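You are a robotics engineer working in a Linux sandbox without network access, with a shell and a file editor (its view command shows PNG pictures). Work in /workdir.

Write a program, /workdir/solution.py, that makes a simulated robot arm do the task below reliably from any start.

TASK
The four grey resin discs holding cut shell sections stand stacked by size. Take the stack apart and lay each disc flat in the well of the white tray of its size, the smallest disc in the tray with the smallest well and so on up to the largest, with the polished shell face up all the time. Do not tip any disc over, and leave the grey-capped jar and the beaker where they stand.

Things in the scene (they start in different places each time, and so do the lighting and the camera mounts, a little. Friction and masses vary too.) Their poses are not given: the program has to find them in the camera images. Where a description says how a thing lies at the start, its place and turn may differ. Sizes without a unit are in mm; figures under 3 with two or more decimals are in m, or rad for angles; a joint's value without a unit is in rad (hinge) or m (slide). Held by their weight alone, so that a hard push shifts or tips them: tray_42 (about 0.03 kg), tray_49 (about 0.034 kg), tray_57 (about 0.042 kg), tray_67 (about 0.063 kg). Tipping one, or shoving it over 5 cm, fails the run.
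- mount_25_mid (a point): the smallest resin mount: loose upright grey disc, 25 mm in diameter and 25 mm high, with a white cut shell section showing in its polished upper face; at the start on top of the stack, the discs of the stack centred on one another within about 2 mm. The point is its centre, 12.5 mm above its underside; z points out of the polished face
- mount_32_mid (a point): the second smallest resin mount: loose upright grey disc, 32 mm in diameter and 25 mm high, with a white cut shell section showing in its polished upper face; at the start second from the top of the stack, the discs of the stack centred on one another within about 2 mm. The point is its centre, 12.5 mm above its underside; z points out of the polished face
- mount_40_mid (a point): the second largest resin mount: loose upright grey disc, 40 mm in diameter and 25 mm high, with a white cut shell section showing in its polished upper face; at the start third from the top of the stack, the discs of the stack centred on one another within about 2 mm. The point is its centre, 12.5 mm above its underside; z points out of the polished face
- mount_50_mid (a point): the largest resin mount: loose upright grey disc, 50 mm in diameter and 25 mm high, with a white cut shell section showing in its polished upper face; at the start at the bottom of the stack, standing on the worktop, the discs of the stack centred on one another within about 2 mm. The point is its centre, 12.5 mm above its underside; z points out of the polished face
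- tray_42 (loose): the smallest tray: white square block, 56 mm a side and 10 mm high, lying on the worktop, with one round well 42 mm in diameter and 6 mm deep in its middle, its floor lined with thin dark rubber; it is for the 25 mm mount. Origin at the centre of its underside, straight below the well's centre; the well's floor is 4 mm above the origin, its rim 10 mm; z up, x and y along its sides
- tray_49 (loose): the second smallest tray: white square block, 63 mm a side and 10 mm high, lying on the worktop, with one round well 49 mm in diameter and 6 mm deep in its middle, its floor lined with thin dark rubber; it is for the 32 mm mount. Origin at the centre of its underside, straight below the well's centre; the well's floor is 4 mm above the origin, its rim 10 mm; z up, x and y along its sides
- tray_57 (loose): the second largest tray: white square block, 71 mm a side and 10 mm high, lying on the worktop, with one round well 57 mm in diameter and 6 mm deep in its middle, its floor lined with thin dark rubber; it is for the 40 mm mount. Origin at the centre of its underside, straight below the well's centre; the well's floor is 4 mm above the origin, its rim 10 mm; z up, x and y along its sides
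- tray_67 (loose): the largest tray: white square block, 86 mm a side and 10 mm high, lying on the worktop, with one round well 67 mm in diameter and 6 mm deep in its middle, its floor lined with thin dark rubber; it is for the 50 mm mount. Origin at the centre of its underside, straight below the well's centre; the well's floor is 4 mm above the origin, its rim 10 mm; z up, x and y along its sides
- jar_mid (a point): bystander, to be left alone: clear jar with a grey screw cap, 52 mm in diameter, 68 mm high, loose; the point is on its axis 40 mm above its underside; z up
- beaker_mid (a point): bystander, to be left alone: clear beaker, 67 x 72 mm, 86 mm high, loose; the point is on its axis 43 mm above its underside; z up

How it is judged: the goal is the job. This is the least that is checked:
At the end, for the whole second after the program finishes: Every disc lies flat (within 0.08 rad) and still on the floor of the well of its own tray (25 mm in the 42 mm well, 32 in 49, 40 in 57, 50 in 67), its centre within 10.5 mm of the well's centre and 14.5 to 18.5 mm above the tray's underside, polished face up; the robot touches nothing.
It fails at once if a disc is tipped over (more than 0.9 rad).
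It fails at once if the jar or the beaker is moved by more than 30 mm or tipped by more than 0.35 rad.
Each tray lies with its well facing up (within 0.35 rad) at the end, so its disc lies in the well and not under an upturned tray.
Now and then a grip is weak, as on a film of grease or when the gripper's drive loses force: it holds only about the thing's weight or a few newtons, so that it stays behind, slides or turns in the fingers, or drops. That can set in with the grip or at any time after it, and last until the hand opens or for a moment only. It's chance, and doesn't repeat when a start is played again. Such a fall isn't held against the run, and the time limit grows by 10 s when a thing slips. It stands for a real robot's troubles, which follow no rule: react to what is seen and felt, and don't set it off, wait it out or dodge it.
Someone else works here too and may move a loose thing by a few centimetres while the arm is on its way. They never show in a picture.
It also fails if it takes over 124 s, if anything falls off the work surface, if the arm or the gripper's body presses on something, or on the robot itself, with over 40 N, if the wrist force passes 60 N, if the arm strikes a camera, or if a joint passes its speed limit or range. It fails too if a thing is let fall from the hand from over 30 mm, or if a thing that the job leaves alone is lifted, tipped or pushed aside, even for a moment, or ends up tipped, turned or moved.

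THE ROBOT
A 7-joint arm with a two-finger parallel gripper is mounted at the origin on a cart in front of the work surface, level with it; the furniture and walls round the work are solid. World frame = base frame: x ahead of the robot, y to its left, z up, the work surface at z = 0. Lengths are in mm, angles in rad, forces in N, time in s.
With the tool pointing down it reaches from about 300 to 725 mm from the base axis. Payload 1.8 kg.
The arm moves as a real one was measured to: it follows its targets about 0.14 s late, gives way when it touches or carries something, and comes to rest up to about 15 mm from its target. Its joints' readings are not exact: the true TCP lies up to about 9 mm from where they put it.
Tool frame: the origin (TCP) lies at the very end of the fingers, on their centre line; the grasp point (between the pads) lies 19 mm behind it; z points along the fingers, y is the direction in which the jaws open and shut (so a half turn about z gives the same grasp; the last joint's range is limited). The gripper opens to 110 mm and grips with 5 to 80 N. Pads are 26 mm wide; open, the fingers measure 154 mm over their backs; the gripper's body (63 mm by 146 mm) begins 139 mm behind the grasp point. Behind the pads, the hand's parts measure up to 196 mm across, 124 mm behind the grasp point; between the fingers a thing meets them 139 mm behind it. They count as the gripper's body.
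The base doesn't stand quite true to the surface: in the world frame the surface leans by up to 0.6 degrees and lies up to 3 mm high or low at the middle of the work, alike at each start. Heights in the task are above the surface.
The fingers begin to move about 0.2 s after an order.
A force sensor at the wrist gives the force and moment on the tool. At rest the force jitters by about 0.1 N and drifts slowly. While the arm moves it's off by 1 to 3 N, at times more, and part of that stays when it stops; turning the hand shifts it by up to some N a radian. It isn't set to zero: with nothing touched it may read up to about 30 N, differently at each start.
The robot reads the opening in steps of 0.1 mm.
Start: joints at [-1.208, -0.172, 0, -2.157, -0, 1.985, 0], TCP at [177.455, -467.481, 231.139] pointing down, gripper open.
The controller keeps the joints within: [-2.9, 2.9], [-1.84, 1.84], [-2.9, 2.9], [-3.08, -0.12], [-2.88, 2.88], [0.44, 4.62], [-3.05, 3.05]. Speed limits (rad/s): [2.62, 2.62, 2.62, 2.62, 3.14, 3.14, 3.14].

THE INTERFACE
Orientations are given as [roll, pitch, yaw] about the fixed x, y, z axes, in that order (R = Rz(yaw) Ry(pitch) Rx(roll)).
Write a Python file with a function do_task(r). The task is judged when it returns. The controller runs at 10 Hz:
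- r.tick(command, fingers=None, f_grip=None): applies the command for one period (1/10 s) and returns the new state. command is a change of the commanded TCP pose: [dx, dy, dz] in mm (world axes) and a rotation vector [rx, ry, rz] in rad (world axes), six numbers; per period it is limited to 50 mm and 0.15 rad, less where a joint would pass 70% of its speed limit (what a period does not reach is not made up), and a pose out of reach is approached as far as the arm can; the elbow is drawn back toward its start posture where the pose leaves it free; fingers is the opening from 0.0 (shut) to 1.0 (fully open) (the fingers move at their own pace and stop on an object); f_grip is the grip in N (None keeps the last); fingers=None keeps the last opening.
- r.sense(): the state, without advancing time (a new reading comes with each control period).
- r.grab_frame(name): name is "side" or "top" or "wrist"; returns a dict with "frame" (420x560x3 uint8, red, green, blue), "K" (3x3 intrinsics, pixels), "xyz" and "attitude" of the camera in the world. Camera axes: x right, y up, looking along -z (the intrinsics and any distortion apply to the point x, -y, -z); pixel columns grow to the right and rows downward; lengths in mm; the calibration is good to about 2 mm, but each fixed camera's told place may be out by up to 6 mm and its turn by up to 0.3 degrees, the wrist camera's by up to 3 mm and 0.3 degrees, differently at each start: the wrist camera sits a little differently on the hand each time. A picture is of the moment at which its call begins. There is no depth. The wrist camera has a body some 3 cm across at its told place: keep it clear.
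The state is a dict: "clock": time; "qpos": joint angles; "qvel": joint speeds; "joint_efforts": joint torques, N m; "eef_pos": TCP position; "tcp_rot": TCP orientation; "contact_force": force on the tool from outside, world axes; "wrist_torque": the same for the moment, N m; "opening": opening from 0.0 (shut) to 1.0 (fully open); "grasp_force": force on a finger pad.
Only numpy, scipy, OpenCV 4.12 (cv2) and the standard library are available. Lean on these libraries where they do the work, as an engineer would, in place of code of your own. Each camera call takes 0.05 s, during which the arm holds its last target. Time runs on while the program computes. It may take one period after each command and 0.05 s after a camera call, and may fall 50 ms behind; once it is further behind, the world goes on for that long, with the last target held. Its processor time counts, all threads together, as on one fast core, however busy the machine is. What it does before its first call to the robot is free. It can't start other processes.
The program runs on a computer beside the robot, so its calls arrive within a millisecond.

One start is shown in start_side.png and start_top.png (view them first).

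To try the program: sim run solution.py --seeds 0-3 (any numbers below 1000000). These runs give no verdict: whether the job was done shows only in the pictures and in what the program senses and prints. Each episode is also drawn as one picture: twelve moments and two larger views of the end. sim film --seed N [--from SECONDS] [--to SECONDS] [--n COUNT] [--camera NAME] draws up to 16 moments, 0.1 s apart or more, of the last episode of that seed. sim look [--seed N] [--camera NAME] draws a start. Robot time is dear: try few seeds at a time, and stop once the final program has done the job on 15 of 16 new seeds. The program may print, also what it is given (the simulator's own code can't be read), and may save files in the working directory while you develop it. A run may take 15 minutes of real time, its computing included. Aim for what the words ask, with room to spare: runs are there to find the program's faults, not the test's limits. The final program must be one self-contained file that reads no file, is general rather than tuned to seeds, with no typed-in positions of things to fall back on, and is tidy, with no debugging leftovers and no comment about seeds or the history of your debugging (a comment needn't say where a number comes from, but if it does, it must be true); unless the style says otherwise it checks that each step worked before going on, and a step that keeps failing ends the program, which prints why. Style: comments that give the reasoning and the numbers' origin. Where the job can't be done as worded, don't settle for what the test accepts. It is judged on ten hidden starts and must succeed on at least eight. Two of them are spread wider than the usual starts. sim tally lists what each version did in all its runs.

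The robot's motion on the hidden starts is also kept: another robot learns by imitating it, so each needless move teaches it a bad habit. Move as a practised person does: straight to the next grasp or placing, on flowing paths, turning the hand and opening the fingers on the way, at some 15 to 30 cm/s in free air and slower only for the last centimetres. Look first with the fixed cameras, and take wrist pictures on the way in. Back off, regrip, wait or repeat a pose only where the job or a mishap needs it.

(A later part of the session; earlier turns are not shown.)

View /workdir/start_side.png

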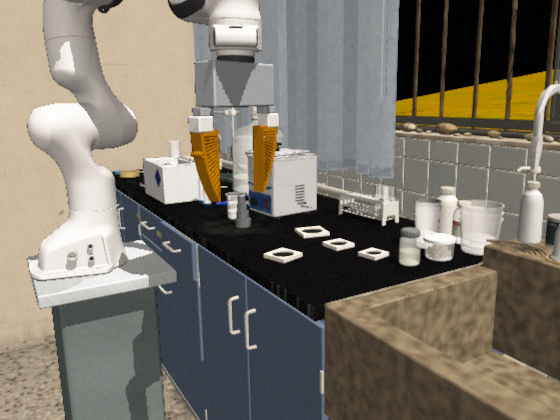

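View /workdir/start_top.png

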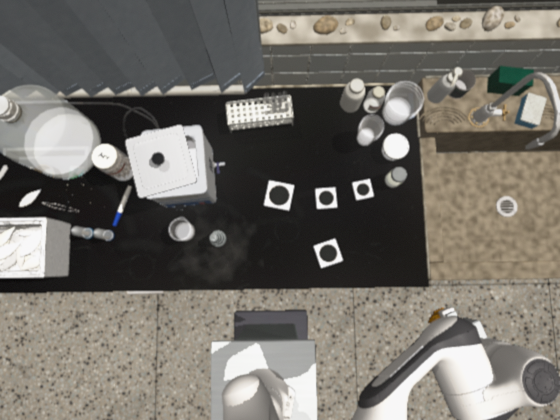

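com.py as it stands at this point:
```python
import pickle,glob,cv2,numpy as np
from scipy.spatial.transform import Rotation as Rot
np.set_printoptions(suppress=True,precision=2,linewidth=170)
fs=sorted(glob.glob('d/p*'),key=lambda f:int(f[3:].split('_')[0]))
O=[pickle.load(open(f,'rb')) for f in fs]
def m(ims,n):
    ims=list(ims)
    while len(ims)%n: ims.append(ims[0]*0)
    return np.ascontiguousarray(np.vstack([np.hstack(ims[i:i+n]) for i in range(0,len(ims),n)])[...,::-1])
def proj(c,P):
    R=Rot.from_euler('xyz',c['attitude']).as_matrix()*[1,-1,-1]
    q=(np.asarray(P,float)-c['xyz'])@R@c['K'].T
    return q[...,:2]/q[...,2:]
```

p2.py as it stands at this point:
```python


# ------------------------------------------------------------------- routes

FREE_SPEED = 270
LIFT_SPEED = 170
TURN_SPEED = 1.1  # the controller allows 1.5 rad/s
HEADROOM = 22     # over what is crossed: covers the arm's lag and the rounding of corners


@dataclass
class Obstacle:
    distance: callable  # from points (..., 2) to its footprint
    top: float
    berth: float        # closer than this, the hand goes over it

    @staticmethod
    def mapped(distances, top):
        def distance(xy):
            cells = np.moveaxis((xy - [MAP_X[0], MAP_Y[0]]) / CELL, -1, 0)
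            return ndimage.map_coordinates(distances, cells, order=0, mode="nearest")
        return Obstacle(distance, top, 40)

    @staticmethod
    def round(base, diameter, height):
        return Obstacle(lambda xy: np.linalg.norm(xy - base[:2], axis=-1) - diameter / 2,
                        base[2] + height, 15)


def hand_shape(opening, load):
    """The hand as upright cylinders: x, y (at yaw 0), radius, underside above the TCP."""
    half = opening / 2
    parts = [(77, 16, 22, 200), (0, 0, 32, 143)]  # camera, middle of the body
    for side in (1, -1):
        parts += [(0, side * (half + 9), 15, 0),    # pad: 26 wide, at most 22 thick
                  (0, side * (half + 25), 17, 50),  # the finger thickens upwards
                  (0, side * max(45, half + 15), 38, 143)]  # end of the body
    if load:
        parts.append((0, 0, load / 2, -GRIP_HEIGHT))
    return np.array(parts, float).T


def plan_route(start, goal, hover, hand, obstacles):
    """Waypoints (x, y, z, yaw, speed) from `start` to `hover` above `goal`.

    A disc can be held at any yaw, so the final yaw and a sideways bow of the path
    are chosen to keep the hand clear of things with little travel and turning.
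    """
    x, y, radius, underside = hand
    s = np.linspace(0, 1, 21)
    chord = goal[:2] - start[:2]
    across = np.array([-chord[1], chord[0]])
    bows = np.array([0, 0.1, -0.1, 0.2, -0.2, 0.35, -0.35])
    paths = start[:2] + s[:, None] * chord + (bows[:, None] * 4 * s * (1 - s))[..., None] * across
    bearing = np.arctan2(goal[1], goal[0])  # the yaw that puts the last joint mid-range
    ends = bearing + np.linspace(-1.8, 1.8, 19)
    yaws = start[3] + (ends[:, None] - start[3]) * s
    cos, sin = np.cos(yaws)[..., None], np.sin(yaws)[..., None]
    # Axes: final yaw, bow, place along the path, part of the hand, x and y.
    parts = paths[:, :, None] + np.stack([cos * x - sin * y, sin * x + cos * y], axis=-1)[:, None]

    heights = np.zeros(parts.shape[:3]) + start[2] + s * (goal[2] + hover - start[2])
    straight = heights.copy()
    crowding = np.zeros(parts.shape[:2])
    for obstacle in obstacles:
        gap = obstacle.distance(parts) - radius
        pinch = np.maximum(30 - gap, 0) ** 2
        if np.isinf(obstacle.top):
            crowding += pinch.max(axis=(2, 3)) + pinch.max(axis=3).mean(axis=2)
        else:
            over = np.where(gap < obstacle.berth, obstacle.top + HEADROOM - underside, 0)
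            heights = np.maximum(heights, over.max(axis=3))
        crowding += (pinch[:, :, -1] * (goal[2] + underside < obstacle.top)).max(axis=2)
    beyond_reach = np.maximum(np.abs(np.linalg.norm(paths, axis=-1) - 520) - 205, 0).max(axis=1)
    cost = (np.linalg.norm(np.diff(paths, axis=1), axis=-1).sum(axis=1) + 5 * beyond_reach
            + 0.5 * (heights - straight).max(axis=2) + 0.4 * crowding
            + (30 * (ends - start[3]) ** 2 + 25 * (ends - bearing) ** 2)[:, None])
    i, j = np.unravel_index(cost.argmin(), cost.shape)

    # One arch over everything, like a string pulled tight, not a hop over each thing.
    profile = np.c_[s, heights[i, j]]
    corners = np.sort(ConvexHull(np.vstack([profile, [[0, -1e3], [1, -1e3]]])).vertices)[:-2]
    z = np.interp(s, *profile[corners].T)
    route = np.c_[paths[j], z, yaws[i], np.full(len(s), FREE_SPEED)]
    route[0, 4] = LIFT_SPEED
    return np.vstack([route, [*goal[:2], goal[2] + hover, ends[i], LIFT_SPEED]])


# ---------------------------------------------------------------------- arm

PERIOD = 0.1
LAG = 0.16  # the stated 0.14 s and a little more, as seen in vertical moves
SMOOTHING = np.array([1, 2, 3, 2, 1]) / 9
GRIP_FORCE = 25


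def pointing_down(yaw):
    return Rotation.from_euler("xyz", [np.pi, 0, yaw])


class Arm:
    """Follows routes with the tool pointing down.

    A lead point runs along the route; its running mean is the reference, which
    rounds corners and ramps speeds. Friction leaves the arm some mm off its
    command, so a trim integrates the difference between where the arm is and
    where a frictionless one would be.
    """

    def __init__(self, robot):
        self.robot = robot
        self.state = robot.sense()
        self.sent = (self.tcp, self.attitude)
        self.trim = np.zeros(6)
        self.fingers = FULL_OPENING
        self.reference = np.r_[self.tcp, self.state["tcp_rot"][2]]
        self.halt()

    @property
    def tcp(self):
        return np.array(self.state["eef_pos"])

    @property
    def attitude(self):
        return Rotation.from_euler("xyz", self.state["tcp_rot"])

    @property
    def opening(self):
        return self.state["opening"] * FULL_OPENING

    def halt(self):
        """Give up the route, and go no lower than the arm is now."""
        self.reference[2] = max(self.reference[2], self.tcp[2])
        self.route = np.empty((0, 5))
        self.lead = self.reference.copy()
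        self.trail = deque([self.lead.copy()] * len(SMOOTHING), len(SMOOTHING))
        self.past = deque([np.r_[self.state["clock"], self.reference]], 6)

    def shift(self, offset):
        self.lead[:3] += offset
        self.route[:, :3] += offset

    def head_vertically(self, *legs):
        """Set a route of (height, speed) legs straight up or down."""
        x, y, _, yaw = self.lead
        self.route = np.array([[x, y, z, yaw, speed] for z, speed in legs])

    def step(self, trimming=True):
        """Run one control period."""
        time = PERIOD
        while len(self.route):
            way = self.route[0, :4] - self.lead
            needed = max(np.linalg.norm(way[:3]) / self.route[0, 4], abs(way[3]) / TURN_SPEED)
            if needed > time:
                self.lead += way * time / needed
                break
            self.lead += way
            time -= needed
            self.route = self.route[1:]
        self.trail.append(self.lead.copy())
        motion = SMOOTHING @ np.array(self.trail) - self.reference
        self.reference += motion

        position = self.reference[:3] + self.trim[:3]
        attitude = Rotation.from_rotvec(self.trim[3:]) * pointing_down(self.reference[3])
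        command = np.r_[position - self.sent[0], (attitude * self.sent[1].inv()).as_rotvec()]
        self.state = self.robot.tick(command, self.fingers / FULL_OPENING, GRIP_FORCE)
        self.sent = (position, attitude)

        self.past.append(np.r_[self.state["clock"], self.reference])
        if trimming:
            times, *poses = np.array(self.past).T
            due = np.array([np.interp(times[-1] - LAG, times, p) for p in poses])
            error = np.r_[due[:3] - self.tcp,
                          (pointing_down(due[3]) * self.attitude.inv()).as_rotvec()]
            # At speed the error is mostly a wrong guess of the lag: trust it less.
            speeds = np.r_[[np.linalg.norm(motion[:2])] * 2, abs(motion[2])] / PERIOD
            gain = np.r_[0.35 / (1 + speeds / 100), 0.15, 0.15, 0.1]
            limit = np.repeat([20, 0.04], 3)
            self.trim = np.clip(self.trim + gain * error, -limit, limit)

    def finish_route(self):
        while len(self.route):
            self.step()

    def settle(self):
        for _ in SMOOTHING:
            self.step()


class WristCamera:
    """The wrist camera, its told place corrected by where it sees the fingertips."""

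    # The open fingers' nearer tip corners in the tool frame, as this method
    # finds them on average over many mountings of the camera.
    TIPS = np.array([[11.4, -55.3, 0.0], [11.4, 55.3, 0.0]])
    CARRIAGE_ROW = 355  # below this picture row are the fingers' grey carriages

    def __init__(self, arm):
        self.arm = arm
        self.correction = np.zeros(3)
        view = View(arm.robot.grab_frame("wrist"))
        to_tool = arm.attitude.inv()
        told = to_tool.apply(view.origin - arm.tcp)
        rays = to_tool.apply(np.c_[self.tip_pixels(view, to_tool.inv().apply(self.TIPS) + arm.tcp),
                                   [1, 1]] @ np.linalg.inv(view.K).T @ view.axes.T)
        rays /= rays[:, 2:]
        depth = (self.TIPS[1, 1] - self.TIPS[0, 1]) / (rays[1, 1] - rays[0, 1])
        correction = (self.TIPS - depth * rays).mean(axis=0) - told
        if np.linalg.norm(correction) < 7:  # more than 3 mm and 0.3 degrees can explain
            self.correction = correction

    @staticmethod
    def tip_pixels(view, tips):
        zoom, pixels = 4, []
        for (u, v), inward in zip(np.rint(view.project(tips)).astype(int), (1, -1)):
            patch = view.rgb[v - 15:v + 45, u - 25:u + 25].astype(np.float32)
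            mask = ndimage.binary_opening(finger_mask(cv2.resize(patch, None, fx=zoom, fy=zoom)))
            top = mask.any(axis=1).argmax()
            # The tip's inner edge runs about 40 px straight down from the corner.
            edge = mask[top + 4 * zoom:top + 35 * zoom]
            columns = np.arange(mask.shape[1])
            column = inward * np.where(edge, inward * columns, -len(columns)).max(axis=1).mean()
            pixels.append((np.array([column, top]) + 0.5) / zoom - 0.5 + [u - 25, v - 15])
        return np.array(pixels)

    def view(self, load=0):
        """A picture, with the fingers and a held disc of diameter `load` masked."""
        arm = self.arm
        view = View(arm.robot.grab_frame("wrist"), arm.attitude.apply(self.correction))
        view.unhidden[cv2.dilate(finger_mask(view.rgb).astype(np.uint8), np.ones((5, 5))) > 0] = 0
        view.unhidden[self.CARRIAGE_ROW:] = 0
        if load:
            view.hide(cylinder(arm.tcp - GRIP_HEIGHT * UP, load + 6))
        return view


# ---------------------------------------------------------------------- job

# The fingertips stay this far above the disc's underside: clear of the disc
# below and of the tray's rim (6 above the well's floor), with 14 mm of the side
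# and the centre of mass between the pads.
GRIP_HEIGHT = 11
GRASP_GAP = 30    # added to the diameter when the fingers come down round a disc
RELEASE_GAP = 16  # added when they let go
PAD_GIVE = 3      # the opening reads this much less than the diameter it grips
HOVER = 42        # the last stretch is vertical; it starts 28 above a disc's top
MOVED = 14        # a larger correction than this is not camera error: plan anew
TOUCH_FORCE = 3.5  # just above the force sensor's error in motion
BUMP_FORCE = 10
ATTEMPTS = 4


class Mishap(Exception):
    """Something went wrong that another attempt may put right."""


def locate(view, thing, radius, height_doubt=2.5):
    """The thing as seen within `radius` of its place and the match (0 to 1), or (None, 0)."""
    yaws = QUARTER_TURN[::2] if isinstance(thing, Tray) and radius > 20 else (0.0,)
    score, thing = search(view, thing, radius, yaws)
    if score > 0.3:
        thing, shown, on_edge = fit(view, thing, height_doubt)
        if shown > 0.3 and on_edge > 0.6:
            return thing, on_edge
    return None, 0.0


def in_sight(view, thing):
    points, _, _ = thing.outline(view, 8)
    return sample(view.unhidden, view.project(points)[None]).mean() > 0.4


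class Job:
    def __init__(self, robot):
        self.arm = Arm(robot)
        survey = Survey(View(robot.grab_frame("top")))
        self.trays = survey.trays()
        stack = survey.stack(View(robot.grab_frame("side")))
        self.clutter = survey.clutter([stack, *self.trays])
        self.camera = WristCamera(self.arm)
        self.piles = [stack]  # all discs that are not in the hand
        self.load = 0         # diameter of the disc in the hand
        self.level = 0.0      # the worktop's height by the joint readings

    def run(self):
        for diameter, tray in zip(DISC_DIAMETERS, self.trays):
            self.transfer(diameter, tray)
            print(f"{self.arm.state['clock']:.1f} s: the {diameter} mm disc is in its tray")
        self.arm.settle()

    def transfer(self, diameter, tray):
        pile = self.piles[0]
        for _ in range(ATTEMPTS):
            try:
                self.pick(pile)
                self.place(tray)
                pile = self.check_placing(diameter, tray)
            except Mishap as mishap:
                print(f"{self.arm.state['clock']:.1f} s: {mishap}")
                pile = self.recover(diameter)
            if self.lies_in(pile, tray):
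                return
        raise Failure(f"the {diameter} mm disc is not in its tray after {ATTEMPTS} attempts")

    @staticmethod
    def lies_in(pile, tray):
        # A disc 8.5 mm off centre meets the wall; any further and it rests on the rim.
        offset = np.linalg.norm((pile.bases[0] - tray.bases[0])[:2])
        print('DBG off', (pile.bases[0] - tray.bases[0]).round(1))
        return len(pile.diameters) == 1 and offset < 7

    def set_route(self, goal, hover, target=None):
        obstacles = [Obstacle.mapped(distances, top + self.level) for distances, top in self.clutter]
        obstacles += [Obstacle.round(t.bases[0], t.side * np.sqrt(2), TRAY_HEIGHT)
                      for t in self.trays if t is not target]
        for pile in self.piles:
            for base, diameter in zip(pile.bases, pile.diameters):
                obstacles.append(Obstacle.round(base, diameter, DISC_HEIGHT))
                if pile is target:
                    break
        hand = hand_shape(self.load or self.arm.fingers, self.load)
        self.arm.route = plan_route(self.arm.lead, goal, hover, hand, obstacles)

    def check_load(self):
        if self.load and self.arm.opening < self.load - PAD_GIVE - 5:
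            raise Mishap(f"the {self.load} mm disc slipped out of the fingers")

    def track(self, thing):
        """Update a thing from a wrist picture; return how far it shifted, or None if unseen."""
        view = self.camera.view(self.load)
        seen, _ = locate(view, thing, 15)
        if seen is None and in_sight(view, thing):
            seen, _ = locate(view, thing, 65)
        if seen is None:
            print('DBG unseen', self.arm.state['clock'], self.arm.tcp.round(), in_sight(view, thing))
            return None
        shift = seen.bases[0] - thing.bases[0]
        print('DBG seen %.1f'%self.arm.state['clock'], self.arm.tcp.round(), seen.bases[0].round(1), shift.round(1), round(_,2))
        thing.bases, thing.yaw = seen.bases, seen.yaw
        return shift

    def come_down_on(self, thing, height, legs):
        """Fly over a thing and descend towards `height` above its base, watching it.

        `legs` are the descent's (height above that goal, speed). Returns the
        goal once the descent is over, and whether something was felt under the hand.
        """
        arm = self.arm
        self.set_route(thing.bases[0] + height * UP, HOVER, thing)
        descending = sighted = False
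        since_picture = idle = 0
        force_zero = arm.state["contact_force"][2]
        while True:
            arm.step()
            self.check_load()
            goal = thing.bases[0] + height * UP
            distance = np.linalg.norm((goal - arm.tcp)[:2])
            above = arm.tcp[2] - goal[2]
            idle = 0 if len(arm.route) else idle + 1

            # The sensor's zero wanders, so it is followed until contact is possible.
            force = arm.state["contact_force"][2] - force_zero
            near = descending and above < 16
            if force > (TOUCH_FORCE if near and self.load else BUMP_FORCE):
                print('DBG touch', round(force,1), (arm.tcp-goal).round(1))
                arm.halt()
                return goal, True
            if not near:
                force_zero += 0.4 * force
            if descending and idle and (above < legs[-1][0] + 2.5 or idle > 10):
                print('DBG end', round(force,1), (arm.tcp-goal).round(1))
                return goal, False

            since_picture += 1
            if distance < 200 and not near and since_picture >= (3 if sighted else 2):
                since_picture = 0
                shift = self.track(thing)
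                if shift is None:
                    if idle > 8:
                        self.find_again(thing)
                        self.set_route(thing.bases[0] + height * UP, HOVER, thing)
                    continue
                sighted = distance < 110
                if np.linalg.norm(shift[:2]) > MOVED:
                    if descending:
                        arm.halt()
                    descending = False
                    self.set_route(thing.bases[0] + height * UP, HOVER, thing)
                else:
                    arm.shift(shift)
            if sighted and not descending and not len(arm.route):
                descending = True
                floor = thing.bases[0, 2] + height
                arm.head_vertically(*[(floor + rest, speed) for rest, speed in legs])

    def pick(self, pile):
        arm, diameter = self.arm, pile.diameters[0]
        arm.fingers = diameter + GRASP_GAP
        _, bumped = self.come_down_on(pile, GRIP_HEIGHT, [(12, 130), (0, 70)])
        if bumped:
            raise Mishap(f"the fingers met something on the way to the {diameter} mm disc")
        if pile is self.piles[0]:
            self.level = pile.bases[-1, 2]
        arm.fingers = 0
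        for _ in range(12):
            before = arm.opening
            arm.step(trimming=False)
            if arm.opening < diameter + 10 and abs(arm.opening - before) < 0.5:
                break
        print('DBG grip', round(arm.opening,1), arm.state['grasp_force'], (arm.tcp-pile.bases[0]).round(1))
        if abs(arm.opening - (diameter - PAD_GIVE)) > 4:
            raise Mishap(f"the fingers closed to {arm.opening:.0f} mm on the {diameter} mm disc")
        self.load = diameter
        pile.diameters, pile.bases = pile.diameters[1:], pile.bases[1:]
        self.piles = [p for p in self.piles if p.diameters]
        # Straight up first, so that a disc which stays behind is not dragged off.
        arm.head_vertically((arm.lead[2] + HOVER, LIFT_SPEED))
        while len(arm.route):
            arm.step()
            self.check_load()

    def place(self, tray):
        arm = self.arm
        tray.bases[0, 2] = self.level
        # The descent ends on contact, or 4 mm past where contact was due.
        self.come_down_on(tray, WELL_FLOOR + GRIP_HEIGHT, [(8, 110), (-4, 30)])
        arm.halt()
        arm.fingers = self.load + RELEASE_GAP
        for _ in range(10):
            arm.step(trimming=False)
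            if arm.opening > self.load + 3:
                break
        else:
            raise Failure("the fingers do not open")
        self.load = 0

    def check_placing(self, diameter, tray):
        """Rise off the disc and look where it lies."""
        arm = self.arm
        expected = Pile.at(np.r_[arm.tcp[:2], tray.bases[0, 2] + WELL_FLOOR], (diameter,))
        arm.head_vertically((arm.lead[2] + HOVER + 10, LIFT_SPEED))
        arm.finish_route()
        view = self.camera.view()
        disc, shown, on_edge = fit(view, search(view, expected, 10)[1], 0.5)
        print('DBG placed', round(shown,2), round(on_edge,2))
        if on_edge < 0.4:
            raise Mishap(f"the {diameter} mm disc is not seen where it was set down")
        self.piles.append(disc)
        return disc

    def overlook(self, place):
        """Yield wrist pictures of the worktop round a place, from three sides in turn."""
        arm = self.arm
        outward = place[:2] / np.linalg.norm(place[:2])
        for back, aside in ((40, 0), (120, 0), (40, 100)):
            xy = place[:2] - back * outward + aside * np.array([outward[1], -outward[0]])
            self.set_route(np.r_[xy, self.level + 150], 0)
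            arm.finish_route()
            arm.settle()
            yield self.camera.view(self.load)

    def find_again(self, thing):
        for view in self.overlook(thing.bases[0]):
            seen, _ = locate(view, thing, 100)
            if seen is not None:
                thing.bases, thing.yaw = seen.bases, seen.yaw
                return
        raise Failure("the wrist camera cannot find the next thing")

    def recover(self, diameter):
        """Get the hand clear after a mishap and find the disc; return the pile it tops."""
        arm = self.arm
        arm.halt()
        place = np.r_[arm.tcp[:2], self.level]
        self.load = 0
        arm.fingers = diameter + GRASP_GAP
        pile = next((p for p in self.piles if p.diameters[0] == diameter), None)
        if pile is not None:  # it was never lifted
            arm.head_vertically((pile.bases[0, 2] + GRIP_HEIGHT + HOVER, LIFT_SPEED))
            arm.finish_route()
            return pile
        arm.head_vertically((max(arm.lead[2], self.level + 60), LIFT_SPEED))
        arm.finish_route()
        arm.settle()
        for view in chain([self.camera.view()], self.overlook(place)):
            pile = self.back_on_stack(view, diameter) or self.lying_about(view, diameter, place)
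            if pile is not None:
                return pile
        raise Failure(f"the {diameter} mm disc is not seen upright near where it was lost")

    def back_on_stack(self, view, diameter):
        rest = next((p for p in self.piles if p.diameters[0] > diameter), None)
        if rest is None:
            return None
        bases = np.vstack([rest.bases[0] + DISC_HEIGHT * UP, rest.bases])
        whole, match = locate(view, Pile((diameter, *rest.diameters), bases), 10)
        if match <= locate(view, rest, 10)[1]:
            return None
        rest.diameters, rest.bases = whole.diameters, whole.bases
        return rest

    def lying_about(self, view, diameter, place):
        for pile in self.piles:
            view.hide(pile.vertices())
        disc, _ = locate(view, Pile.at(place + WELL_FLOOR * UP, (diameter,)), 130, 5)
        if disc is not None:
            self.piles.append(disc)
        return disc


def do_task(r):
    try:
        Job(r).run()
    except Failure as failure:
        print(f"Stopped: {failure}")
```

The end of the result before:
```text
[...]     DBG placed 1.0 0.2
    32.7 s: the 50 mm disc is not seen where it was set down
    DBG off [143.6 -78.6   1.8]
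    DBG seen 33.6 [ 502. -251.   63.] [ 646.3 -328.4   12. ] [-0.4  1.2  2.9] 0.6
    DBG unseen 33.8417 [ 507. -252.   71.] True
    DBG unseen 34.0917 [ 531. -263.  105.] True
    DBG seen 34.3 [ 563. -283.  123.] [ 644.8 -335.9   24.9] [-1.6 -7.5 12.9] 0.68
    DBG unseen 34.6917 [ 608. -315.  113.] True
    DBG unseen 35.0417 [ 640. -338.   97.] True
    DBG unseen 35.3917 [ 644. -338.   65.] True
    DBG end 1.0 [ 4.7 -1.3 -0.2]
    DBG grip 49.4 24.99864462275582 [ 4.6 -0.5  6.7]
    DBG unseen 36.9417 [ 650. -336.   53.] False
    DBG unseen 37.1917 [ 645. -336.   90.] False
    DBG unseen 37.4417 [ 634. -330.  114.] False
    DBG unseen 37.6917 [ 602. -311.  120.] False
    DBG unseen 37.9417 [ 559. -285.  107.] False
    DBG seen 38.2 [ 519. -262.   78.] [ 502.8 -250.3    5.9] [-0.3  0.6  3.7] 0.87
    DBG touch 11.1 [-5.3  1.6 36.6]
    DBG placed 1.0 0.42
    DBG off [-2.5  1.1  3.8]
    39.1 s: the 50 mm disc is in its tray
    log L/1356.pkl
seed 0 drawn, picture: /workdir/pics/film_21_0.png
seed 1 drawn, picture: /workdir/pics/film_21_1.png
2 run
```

```bash
cd /workdir; cat > v.py <<'E'
from com import *
import sys
ims=[]
for a in sys.argv[1:]:
    n,ts=a.split(':');log,fr=pickle.load(open('L/%s.pkl'%n,'rb'))
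    for t in ts.split(','):
        s,c,_=min(fr,key=lambda f:abs(f[0]['clock']-float(t)))
        im=cv2.resize(c['frame'][120:360,190:430],None,fx=2,fy=2);cv2.putText(im,'%.2f z%.0f o%.0f'%(s['clock'],s['eef_pos'][2],s['opening']*110),(5,20),0,.6,(255,0,0),2);ims.append(im)
cv2.imwrite('a.png',m(ims,4))
E
python3 v.py 1355:6.1,7.4,13.3,14.6,22,27.9 1356:3.4,8.4,10.6,14.8,23.6,32.7
cat > t.py <<'E'
from com import *
import sys
log,fr=pickle.load(open('L/%s.pkl'%sys.argv[1],'rb'))
c=np.array([177.43,-467.38,231.27])
for s,d,f in log:
    c=c+d[:3]
    if float(sys.argv[2])<s['clock']<float(sys.argv[3]): print('%.2f'%s['clock'],c.round(1),s['eef_pos'].round(1),s['tcp_rot'].round(2),s['contact_force'].round(1),'%.1f %.1f'%(s['opening']*110,s['grasp_force']))
E
python3 t.py 1355 2.5 7.6;echo; python3 t.py 1355 23.5 25.6
```

View /workdir/a.png

```text
2.58 [533.9 -70.7 134.6] [499.8 -95.7 141.6] [-3.13 -0.   -0.76] [ 1.   3.9 -7.4] 55.0 0.0
2.73 [547.3 -56.5 130.1] [521.6 -70.5 136.5] [-3.13 -0.   -0.73] [ 3.   6.2 -9.3] 55.0 0.0
2.83 [555.2 -49.2 124. ] [533.  -58.1 132.7] [-3.13  0.   -0.72] [ 2.4  5.9 -7.4] 55.0 0.0
2.93 [558.9 -46.9 115.5] [542.6 -48.5 127.6] [-3.13  0.   -0.7 ] [ 2.5  5.9 -7.1] 55.0 0.0
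3.08 [560.6 -47.6 106. ] [550.8 -41.8 116.9] [-3.13  0.01 -0.7 ] [ 2.8  6.3 -6.9] 55.0 0.0
3.18 [561.7 -48.9  97.6] [553.1 -42.8 109. ] [-3.13  0.01 -0.69] [ 1.9  4.4 -7.9] 55.0 0.0
3.28 [562.3 -49.8  92.8] [554.4 -45.4 100.9] [-3.13  0.01 -0.69] [ 2.2  4.2 -8. ] 55.0 0.0
3.38 [562.4 -49.7  91.1] [555.2 -47.3  94.1] [-3.13  0.01 -0.69] [ 1.7  4.1 -8.6] 55.0 0.0
3.48 [562.2 -48.9  91.1] [555.5 -47.7  89.8] [-3.14  0.01 -0.69] [ 1.8  4.9 -8.3] 55.0 0.0
3.58 [561.9 -48.   92. ] [555.7 -47.   88.4] [-3.14  0.01 -0.69] [ 1.6  4.3 -8. ] 55.0 0.0
3.68 [561.9 -48.   92. ] [556.2 -45.8  88.4] [-3.14  0.01 -0.69] [ 1.7  4.6 -7.6] 55.0 0.0
3.78 [561.9 -48.   92. ] [556.7 -44.9  88.5] [-3.14  0.01 -0.69] [ 1.7  4.4 -7.6] 29.1 0.0
3.88 [561.9 -48.   92. ] [557.1 -45.   88.5] [-3.14  0.01 -0.69] [ 1.8  4.5 -7.4] 21.9 25.0
3.98 [561.9 -48.   92. ] [557.3 -45.6  88.6] [ 3.14  0.01 -0.69] [ 1.5  4.7 -7.1] 21.9 25.0
4.08 [561.9 -48.   93.9] [557.6 -46.3  88.6] [ 3.14  0.   -0.69] [ 1.7  4.4 -7.8] 21.9 25.0
4.18 [560.9 -47.7 100. ] [558.2 -46.9  88.9] [ 3.14  0.   -0.69] [ 1.7  4.1 -8.3] 21.9 25.0
4.28 [559.7 -47.1 110.9] [560.  -47.4  90.5] [ 3.14 -0.   -0.69] [ 1.9  4.5 -8.7] 21.9 25.0
4.38 [555.9 -44.3 121.6] [561.3 -48.   95.3] [ 3.14 -0.   -0.69] [ 1.   5.  -8.9] 21.9 25.0
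4.48 [548.6 -37.3 127.7] [560.5 -47.5 103.7] [ 3.13 -0.01 -0.69] [ 2.2  4.4 -8.8] 21.9 25.0
4.63 [536.3 -24.3 126.6] [557.6 -40.7 117.7] [ 3.13 -0.01 -0.67] [ 3.2  4.1 -7.2] 21.9 25.0
4.73 [520.3  -7.3 119.7] [552.4 -30.7 121.5] [ 3.13 -0.01 -0.64] [ 4.   2.7 -5.5] 21.9 25.0
4.88 [502.5  11.5 109.4] [533.6 -10.3 116.2] [ 3.13  0.   -0.58] [ 2.8  2.7 -6.2] 21.9 25.0
4.98 [484.8  30.3  98.5] [520.    5.4 107.9] [ 3.13  0.01 -0.52] [ 3.9  3.6 -6.2] 21.9 25.0
5.13 [467.6  48.6  87.9] [496.7  30.   92.5] [ 3.13  0.01 -0.44] [ -0.5   3.8 -10.2] 21.9 25.0
5.23 [452.5  64.5  78.9] [482.2  45.1  83.3] [ 3.13  0.01 -0.38] [ 2.3  2.5 -8.1] 21.9 25.0
5.38 [441.6  75.9  72.7] [461.3  65.1  71.6] [ 3.13  0.01 -0.31] [ 0.8  5.3 -8.5] 21.9 25.0
5.48 [436.1  81.4  69.8] [450.9  74.1  66.5] [ 3.13  0.01 -0.27] [ 0.5  3.8 -8. ] 21.9 25.0
5.63 [434.6  82.9  68.2] [440.8  81.6  62.4] [ 3.13  0.01 -0.24] [ 0.1  5.1 -8.1] 21.9 25.0
5.73 [435.3  83.2  64.9] [438.5  83.   61.4] [ 3.13  0.   -0.23] [ 1.6  4.2 -7. ] 21.9 25.0
5.83 [436.5  83.8  58. ] [438.5  83.   60.2] [ 3.13 -0.   -0.22] [ 1.6  4.2 -7.9] 21.9 25.0
5.98 [437.3  84.5  48.9] [438.7  81.9  57.6] [ 3.14 -0.01 -0.22] [ 1.7  4.3 -7.1] 21.9 25.0
6.08 [438.   85.7  39. ] [438.6  82.   54.2] [ 3.14 -0.01 -0.22] [ 1.4  4.7 -7.4] 21.9 25.0
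6.18 [438.7  86.7  30.8] [438.3  83.4  47.9] [-3.14 -0.01 -0.22] [ 0.9  4.  -6.5] 21.9 25.0
6.33 [439.6  87.4  24.3] [437.3  86.2  36. ] [-3.13 -0.01 -0.22] [ 0.5  3.7 -7.2] 21.9 25.0
6.43 [440.7  87.1  19.2] [437.1  87.3  29. ] [-3.13 -0.   -0.22] [ 0.7  4.3 -8.3] 21.9 25.0
6.53 [442.   86.4  15.7] [437.1  87.1  22.8] [-3.13 -0.   -0.21] [ 0.5  3.6 -7.8] 21.9 25.0
6.63 [443.3  85.8  14. ] [437.   86.2  18. ] [-3.13 -0.   -0.21] [ 1.2  4.4 -8.1] 21.9 25.0
6.73 [444.7  85.5  13.7] [437.5  85.4  15.5] [-3.13 -0.   -0.21] [ 0.2  4.  -3.7] 21.9 25.0
6.83 [445.8  85.5  14.1] [439.3  85.   16.2] [-3.13 -0.   -0.21] [ 1.2  4.2 -7.5] 21.9 25.0
6.93 [445.8  85.5  14.1] [440.1  84.7  15.9] [-3.13 -0.   -0.2 ] [ 1.3  4.5 -7.5] 21.9 25.0
7.03 [445.8  85.5  14.1] [440.4  84.7  15.4] [-3.13 -0.   -0.2 ] [ 1.5  3.9 -7.7] 37.4 0.0
7.13 [445.8  85.5  16. ] [440.5  84.8  15.2] [-3.13 -0.   -0.2 ] [ 1.   4.4 -7.7] 40.5 0.0
7.23 [445.8  85.7  21.7] [441.3  85.   15.7] [-3.13 -0.   -0.2 ] [ 1.1  4.8 -8.1] 41.0 0.0
7.33 [445.7  85.8  33.2] [442.9  85.6  17.1] [-3.13 -0.   -0.2 ] [ 1.2  4.  -8.3] 41.0 0.0
7.43 [444.9  85.8  47. ] [444.2  86.   20.7] [-3.14  0.   -0.2 ] [ 1.   4.9 -8.7] 41.0 0.0
7.58 [443.7  85.5  49.9] [447.1  86.   32.5] [-3.14  0.   -0.2 ] [ 2.5  4.4 -8. ] 41.0 0.0

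23.58 [ 546.7 -153.5   68.2] [ 560.2 -183.4   62.2] [-3.12  0.01 -0.29] [ 3.1  4.9 -7.1] 80.0 0.0
23.73 [ 545.6 -126.9   66.6] [ 557.5 -151.    61.7] [-3.13  0.01 -0.29] [ 1.2  4.2 -6.9] 80.0 0.0
23.83 [ 545.  -100.3   64.8] [ 555.6 -130.9   60.6] [-3.13  0.01 -0.29] [ 3.   3.6 -7.3] 80.0 0.0
23.98 [544.6 -77.2  61.8] [553.5 -98.7  58.1] [-3.13  0.01 -0.29] [ 2.   3.9 -6.8] 80.0 0.0
24.08 [544.7 -60.1  56.7] [552.5 -79.7  56. ] [-3.13  0.01 -0.28] [ 0.9  5.2 -8. ] 80.0 0.0
24.18 [545.  -52.3  48.1] [551.9 -62.3  52.4] [-3.14  0.   -0.28] [ 1.6  5.4 -7.4] 80.0 0.0
24.33 [545.6 -51.   38.3] [549.2 -46.6  45.7] [-3.14  0.   -0.28] [ 1.1  5.1 -7.1] 80.0 0.0
24.43 [547.2 -52.6  29.3] [547.5 -44.7  41.3] [-3.14 -0.   -0.28] [ 0.9  4.5 -6.9] 80.0 0.0
24.53 [549.9 -54.3  23. ] [546.8 -46.5  35.6] [-3.14 -0.   -0.28] [ 0.8  3.8 -6.7] 80.0 0.0
24.68 [552.7 -55.   19.2] [547.2 -50.5  26. ] [ 3.14 -0.   -0.29] [ 0.7  4.9 -7.6] 80.0 0.0
24.78 [555.5 -54.4  16.4] [547.2 -51.9  20.7] [ 3.14 -0.   -0.29] [ 0.5  4.2 -7.7] 80.0 0.0
24.88 [558.2 -53.2  15.1] [547.6 -52.   16.9] [ 3.14 -0.   -0.29] [ 1.3  4.5 -7.8] 80.0 0.0
24.98 [560.9 -52.   14.6] [549.3 -51.1  15.1] [ 3.14 -0.   -0.29] [ 0.9  3.9 -7.8] 80.0 0.0
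25.08 [560.9 -52.   14.6] [552.3 -49.8  14.6] [-3.14 -0.   -0.29] [ 1.5  4.7 -8.5] 80.0 0.0
25.18 [560.9 -52.   14.6] [554.5 -49.   14.6] [ 3.14 -0.   -0.28] [ 1.4  4.1 -7.8] 54.2 0.0
25.28 [560.9 -52.   14.6] [555.4 -48.9  14.7] [ 3.14 -0.01 -0.28] [ 1.2  4.2 -7.4] 47.0 25.0
25.38 [560.9 -52.   14.6] [555.5 -49.1  14.7] [ 3.14 -0.01 -0.28] [ 1.1  4.6 -7.7] 47.0 25.0
25.48 [560.9 -52.   16.5] [555.6 -49.4  14.7] [ 3.14 -0.01 -0.28] [ 1.3  4.6 -8.1] 47.0 25.0
25.58 [560.8 -51.8  22.3] [555.9 -49.8  14.9] [ 3.14 -0.01 -0.28] [ 1.7  4.2 -9. ] 47.0 25.0
```

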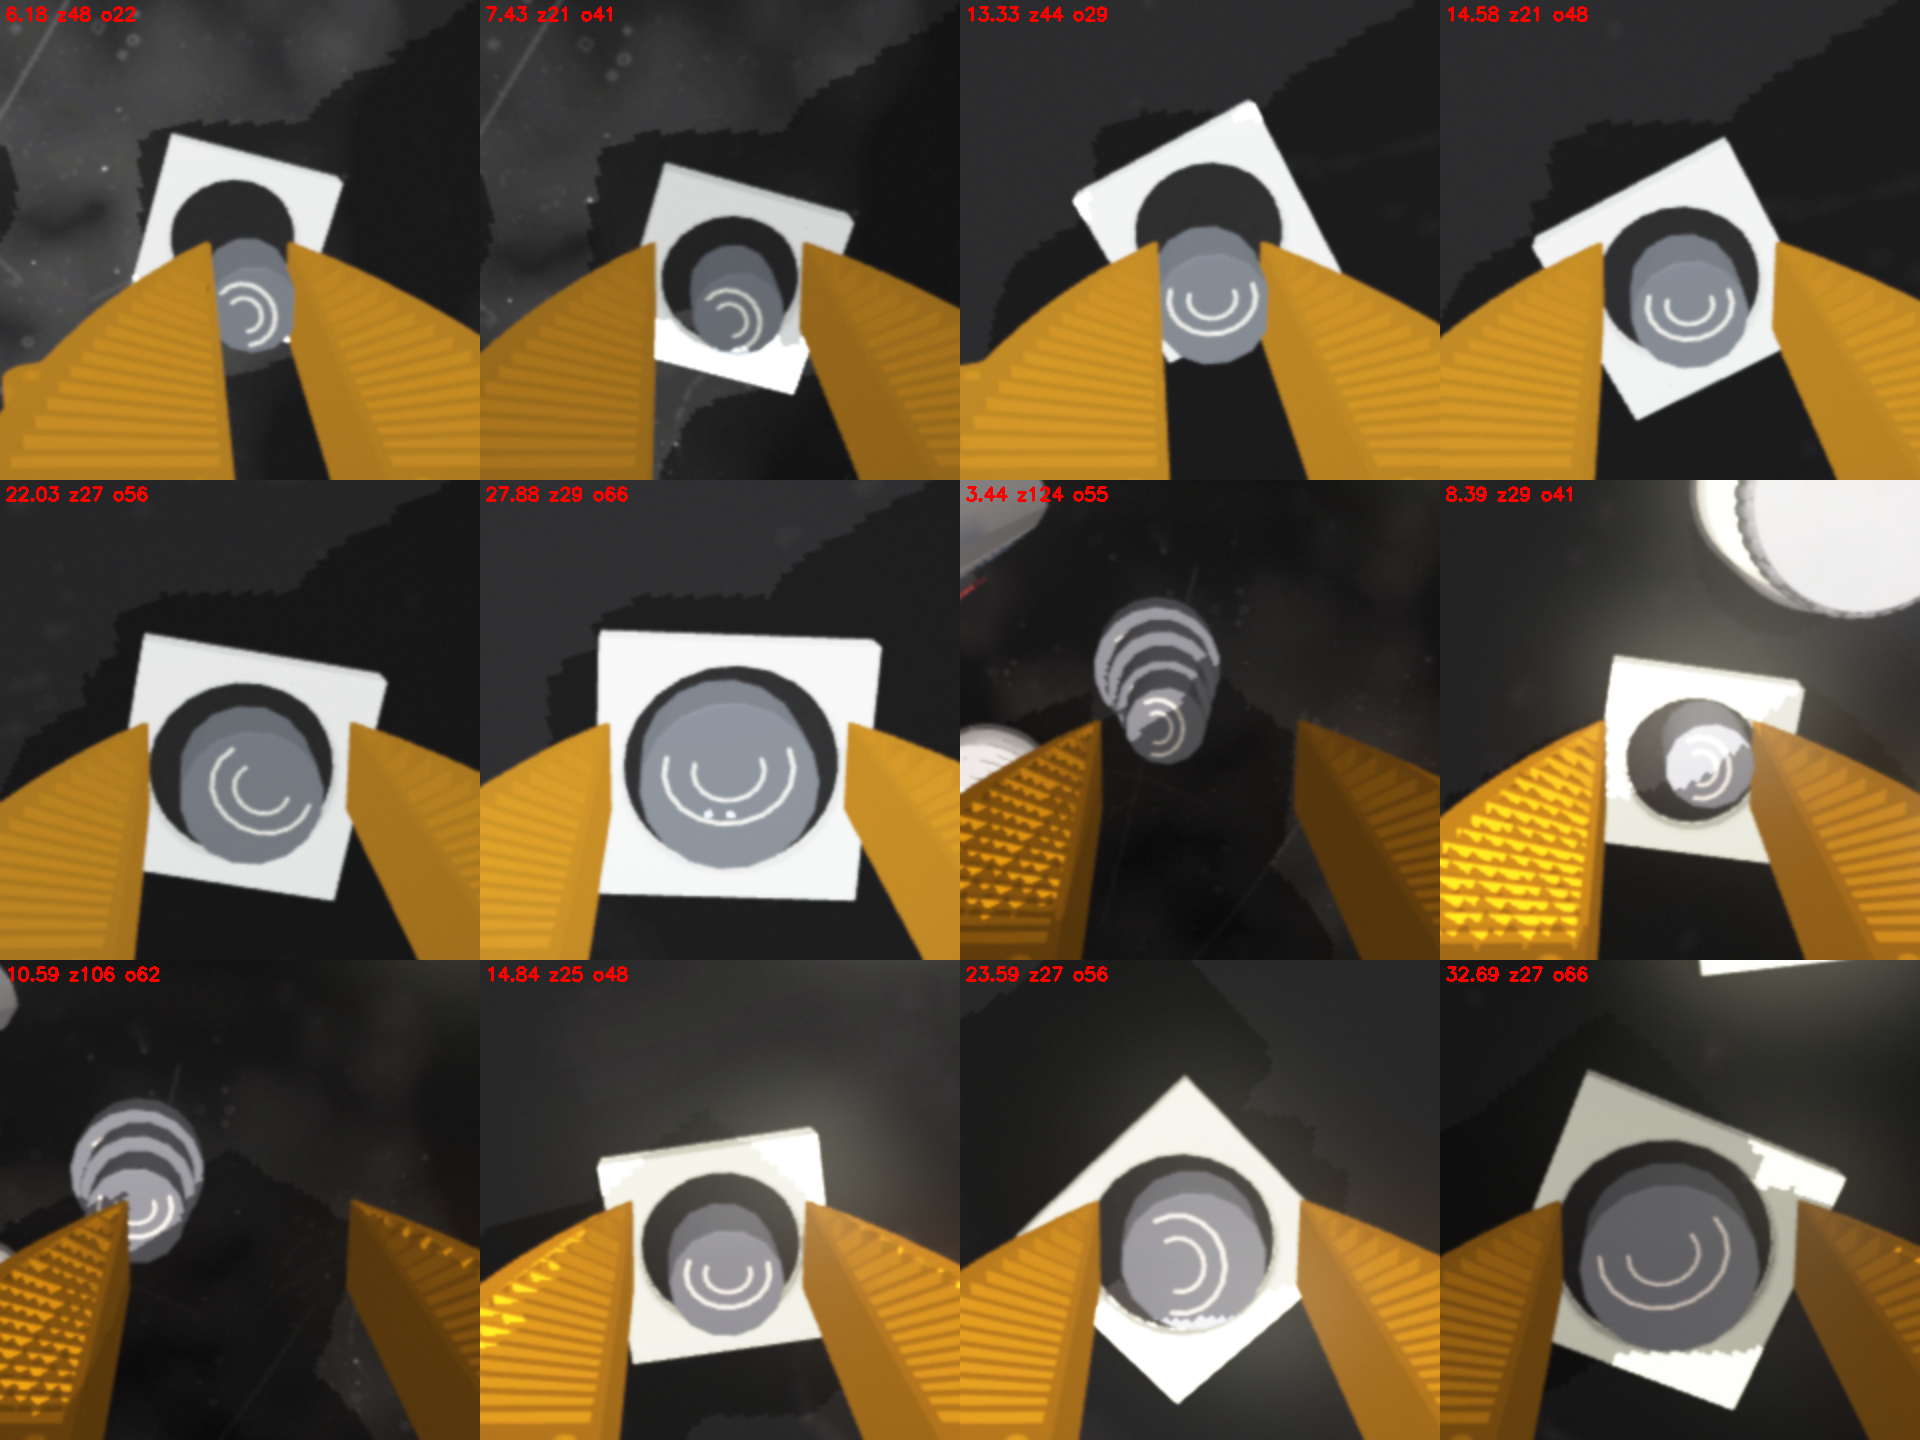

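```bash
cd /workdir; cat > idn.py <<'E'
from com import *
DH=[(0,333,0),(0,0,-1),(0,316,1),(82.5,0,1),(-82.5,384,-1),(0,0,1),(88,0,1)]
def jac(q,tcp):
    T=np.eye(4);J=[]
    for (a,d,al),t in zip(DH,q):
        A=np.eye(4);A[:3,:3]=Rot.from_euler('XZ',[al*np.pi/2,t]).as_matrix();A[:3,3]=[a,0,0]+d*A[:3,2];T=T@A
        J.append(np.r_[np.cross(T[:3,2],tcp-T[:3,3]),T[:3,2]])
    return np.array(J).T,T
X=[];Y=[];Q=[]
for n in (1355,1356):
    log,fr=pickle.load(open('L/%s.pkl'%n,'rb'));s0=fr[0][0];c=s0['eef_pos'].copy();R=Rot.from_euler('xyz',s0['tcp_rot'])
    prev=None
    for k,(s,d,f) in enumerate(log[:-1]):
        c=c+d[:3];R=Rot.from_rotvec(d[3:])*R
        J,T=jac(s['qpos'],s['eef_pos'])
        e=np.r_[c-s['eef_pos'],(R*Rot.from_euler('xyz',s['tcp_rot']).inv()).as_rotvec()]
        v=s['qvel'];acc=(log[k+1][0]['qvel']-log[k-1][0]['qvel'])/(log[k+1][0]['clock']-log[k-1][0]['clock']) if k else v*0
        if abs(v).max()>.05:
            W=np.r_[1,1,1,300,300,300]
            X.append(np.c_[J*v,J*np.tanh(v/.02),J*acc,(J@np.linalg.pinv(J)@d)]*W[:,None]);Y.append(e*W)
    print(T[:3,:3].T@(s['eef_pos']-T[:3,3]))
X=np.vstack(X);Y=np.hstack(Y)
np.set_printoptions(precision=4)
for cols in (list(range(7))+[21],list(range(14))+[21],list(range(22))):
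    w=np.linalg.lstsq(X[:,cols],Y,rcond=None)[0];print(w[:-1].reshape(-1,7),w[-1],(Y-X[:,cols]@w).reshape(-1,6).std(0))
E
python3 idn.py
```

```text
[ -0.   -0.  348.3]
[ -0.   -0.  348.3]
[[0.0134 0.1004 0.0283 0.0977 0.1242 0.1256 0.0527]] 1.0784225454987781 [4.4972 3.1487 3.7532 3.8001 2.3331 2.9677]
[[ 0.0167  0.0939  0.0403  0.0886 -0.0079  0.0842  0.0293]
 [ 0.0018  0.0045  0.0007  0.0062  0.0182  0.0103  0.0154]] 1.0035991522114152 [3.6108 2.8703 3.5041 3.061  2.2756 2.5026]
[[ 0.0344  0.1115  0.0491  0.1085  0.0072  0.1109  0.0483]
 [ 0.0022  0.0042  0.0013  0.0052  0.0182  0.009   0.0152]
 [ 0.0043  0.0078 -0.0008  0.0042 -0.0016  0.0036 -0.0041]] 0.83592124943578 [3.6505 2.7358 3.2355 3.0419 2.1712 2.3264]
```

```bash
cd /workdir; cat > plant.py <<'E'
from com import *
from scipy.optimize import least_squares
DH=[(0,333,0),(0,0,-1),(0,316,1),(82.5,0,1),(-82.5,384,-1),(0,0,1),(88,0,1)]
def fk(q):
    T=np.eye(4);ax=[]
    for (a,d,al),t in zip(DH,q):
        ca,sa,c,s=np.cos(al*np.pi/2),np.sin(al*np.pi/2),np.cos(t),np.sin(t)
        T=T@np.array([[c,-s,0,a],[s*ca,c*ca,-sa,-d*sa],[s*sa,c*sa,ca,d*ca],[0,0,0,1]]);ax.append((T[:3,2],T[:3,3]))
    p=T[:3,3]+348.3*T[:3,2];z=np.array([a[0] for a in ax]);o=np.array([a[1] for a in ax])
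    return p,Rot.from_matrix(T[:3,:3]),np.c_[np.cross(z,p-o),z].T
def ik(q,p,R):
    for _ in range(3):
        a,b,J=fk(q);q=q+np.linalg.pinv(J)@np.r_[p-a,(R*b.inv()).as_rotvec()]
    return q
def integ(q,v,q0,q1,T,P,dt=.01):
    w,z,c,eps,ramp=P
    for i in range(int(round(T/dt))):
        qc=q0+(q1-q0)*np.minimum(1,(i+1)*dt/ramp)
        v=(v+dt*w*w*(qc-q))/(1+dt*(2*z*w+w*w*c/(abs(v)+eps)));q=q+dt*v
    return q,v
def unpack(x):
    x=np.exp(x);return x[...,:7],x[...,7:14],x[...,14:21],x[...,21:22],x[...,22:23]
if __name__=='__main__':
    D=[]
    for n in (1355,1356):
        log,fr=pickle.load(open('L/%s.pkl'%n,'rb'));s0=fr[0][0];c=s0['eef_pos'].copy();R=Rot.from_euler('xyz',s0['tcp_rot'])
        t=log[0][0]['clock']-.1;rows=[]
        for s,d,f in log[:230]:
            c=c+d[:3];R=Rot.from_rotvec(d[3:])*R
            rows.append((ik(s['qpos'],c,R),s['clock']-t-.1,s['qpos'],fk(s['qpos'])[2]*np.c_[[1,1,1,150,150,150]]));t=s['clock']
        D.append((s0['qpos'],rows))
    def res(X):
        P=unpack(X);out=[]
        for q0,rows in D:
            q=np.tile(q0,(len(X),1));v=q*0;qc=q0
            for q1,gap,qm,J in rows:
                q,v=integ(q,v,qc,qc,gap,P);q,v=integ(q,v,qc,q1,.1,P);qc=q1;out.append((q-qm)@J.T)
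        return np.hstack(out)
    def jac(x):
        r=res(np.vstack([x,x+1e-4*np.eye(len(x))]));return (r[1:]-r[0]).T/1e-4
    x0=np.log(np.r_[[14]*7,[.9]*7,[.006]*7,.005,.08])
    s=least_squares(lambda x:res(x[None])[0],x0,jac,max_nfev=30,loss='soft_l1',bounds=(x0-3,np.r_[x0[:-1]+2,np.log(.1)]))
    np.set_printoptions(precision=4);print(unpack(s.x),s.fun.reshape(-1,6).std(0),s.fun.reshape(2,-1,6).mean(1));np.save('plant.npy',s.x)
E
time python3 plant.py
```

```text
(array([  9.7522,   7.5601,   9.3071,   9.7928, 103.2733,   8.809 ,  13.7551]), array([0.6249, 0.7913, 0.6362, 1.0229, 4.7413, 0.9405, 0.8763]), array([0.0041, 0.0046, 0.0014, 0.0067, 0.0231, 0.009 , 0.0222]), array([0.0003]), array([0.1])) [2.3946 1.3875 3.2934 0.9171 1.4483 1.0594] [[-0.974  -0.6068  3.3559 -0.1032 -0.2693 -0.1321]
 [-1.0581 -0.1779  3.1125  0.0796 -0.3444 -0.0192]]

real	0m4.787s
user	0m11.569s
sys	0m0.124s
```

```bash
cd /workdir; sed -i 's/w,z,c,eps,ramp=P/w,z,c,eps,ramp,b=P/; s/dt\*w\*w\*(qc-q)/dt*w*w*(qc+b-q)/; s/x=np.exp(x);return x\[...,:7\],x\[...,7:14\],x\[...,14:21\],x\[...,21:22\],x\[...,22:23\]/b=x[...,23:]*.01;x=np.exp(x);return x[...,:7],x[...,7:14],x[...,14:21],x[...,21:22],x[...,22:23],b/; s/,.005,.08\])/,.005,.08,[1]*7])/; s/np.r_\[x0\[:-1\]+2,np.log(.1)\]/np.r_[x0[:22]+2,np.log(.1),[3]*7]/' plant.py; python3 plant.py
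cat > tune.py <<'E'
from plant import *
import itertools,sys
src=open('p1.py').read()+open('p2.py').read();G={'__name__':'__main__'};exec(src,G)
P=unpack(np.load('plant.npy'))
class Fake:
    def __init__(s,scale=1):
        s.q=np.array([-1.208,-.172,0,-2.157,0,1.985,0]);s.v=s.q*0;s.qc=s.q.copy();s.t=0;s.p,s.R,_=fk(s.q);s.P=list(P);s.P[2]=P[2]*scale
    def sense(s):
        p,R,_=fk(s.q);return dict(clock=s.t,eef_pos=p,tcp_rot=R.as_euler('xyz'),opening=1,qpos=s.q)
    def tick(s,c,f,g):
        s.p=s.p+c[:3];s.R=Rot.from_rotvec(c[3:])*s.R;q1=ik(s.qc*[1,1,.9,1,1,1,1],s.p,s.R)
        s.q,s.v=integ(s.q,s.v,s.qc,q1,.1,s.P);s.qc=q1;s.t+=.1;return s.sense()
    def wait(s): s.q,s.v=integ(s.q,s.v,s.qc,s.qc,.05,s.P);s.t+=.05
def trial(legs,N=40,scale=1,verbose=0):
    rng=np.random.default_rng(0);f=Fake(scale);a=G['Arm'](f);E=[];t0=0
    for k in range(N):
        while 1:
            g=np.r_[rng.uniform(370,700),rng.uniform(-400,200),15 if k%2 else rng.choice([11,36,61,86])]
            if np.hypot(*g[:2])<720 and np.linalg.norm((g-a.tcp)[:2])>90:break
        a.route=G['plan_route'](a.lead,g,G['HOVER'],G['hand_shape'](50,0),[]);des=False;i=0;tr=[]
        while 1:
            a.step();i+=1;e=a.tcp-g;tr.append(e)
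            if np.hypot(*e[:2])<200 and i%3==0 and e[2]>16:f.wait()
            if not len(a.route):
                if not des: des=True;a.head_vertically(*[(g[2]+h,v) for h,v in legs])
                elif e[2]<2 or i>70:break
        tr=np.array(tr);ent=tr[np.nonzero(tr[:,2]>9)[0][-1]+1];ent2=tr[np.nonzero(tr[:,2]>16)[0][-1]+1]
        if verbose and k<verbose: print(tr[-12:].round(1).T)
        for _ in range(3):a.step(False)
        E.append([np.hypot(*ent2[:2]),np.hypot(*ent[:2]),np.hypot(*e[:2]),np.hypot(*(a.tcp-g)[:2]),abs(a.tcp[2]-g[2])])
        a.head_vertically((a.lead[2]+42,170));a.finish_route()
    return np.mean(E,0),np.max(E,0),round(f.t/N,2)
if __name__=='__main__': print(trial([(12,130),(0,70)],verbose=4))
E
python3 tune.py
```

```text
(array([  9.6491,   8.2775,   8.9624,   9.6405, 103.4465,   9.1574,  14.4368]), array([0.6689, 0.91  , 0.5796, 1.0245, 4.5445, 0.9843, 0.8996]), array([0.0039, 0.0045, 0.0015, 0.006 , 0.0235, 0.0099, 0.0234]), array([0.0007]), array([0.1]), array([ 0.0058,  0.01  , -0.0041,  0.0024, -0.0013,  0.0054,  0.002 ])) [2.3798 1.3544 3.1491 0.7071 1.2404 1.0386] [[-0.1664 -0.2895  0.001  -0.1193  0.05   -0.0961]
 [-0.3084  0.2519 -0.5582 -0.0177 -0.0482 -0.0028]]
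[[-122.3 -104.8  -85.3  -57.5  -40.2  -24.4   -9.2   -4.1   -1.4    0.5    1.2    2.2]
 [ -57.9  -49.4  -39.9  -24.1  -14.8   -6.     1.6    2.2    0.7   -2.5   -3.7   -4.2]
 [  84.4   77.4   70.5   60.    53.5   46.7   36.    28.6   20.4    9.6    4.1    0.6]]
[[ 67.   53.9  40.   21.6  11.5   3.7  -2.   -2.6  -2.1  -1.5  -1.5  -2.1]
 [-97.4 -78.3 -57.2 -31.3 -18.2  -8.6  -1.6  -0.3  -0.2  -0.4  -0.5  -1. ]
 [ 51.5  49.3  47.   44.5  42.4  39.1  32.9  27.4  20.5  10.6   5.2   0.7]]
[[-164.2 -132.2 -110.7  -87.2  -56.2  -37.3  -20.5   -4.5    0.8    2.     1.3    1. ]
 [  67.7   54.8   47.1   38.4   25.7   18.2   11.4    4.9    2.8    1.5    0.6   -0.2]
 [  52.4   47.9   45.3   43.5   40.1   38.1   34.8   26.6   19.6   11.7    4.8    0.5]]
[[  -2.4   -3.7   -4.8   -4.7   -4.1   -4.4   -6.2   -6.2   -5.2   -3.7   -2.    -0.6]
 [-100.4  -80.4  -56.5  -25.5  -11.7   -3.3    0.9    0.2   -1.3   -2.6   -3.2   -2.9]
 [  31.8   35.5   38.    42.    42.2   38.5   28.5   20.8   13.3    6.9    2.    -1.3]]
(array([3.2 , 2.97, 3.14, 3.64, 4.77]), array([6.11, 5.07, 6.2 , 6.63, 8.55]), 2.73)
```

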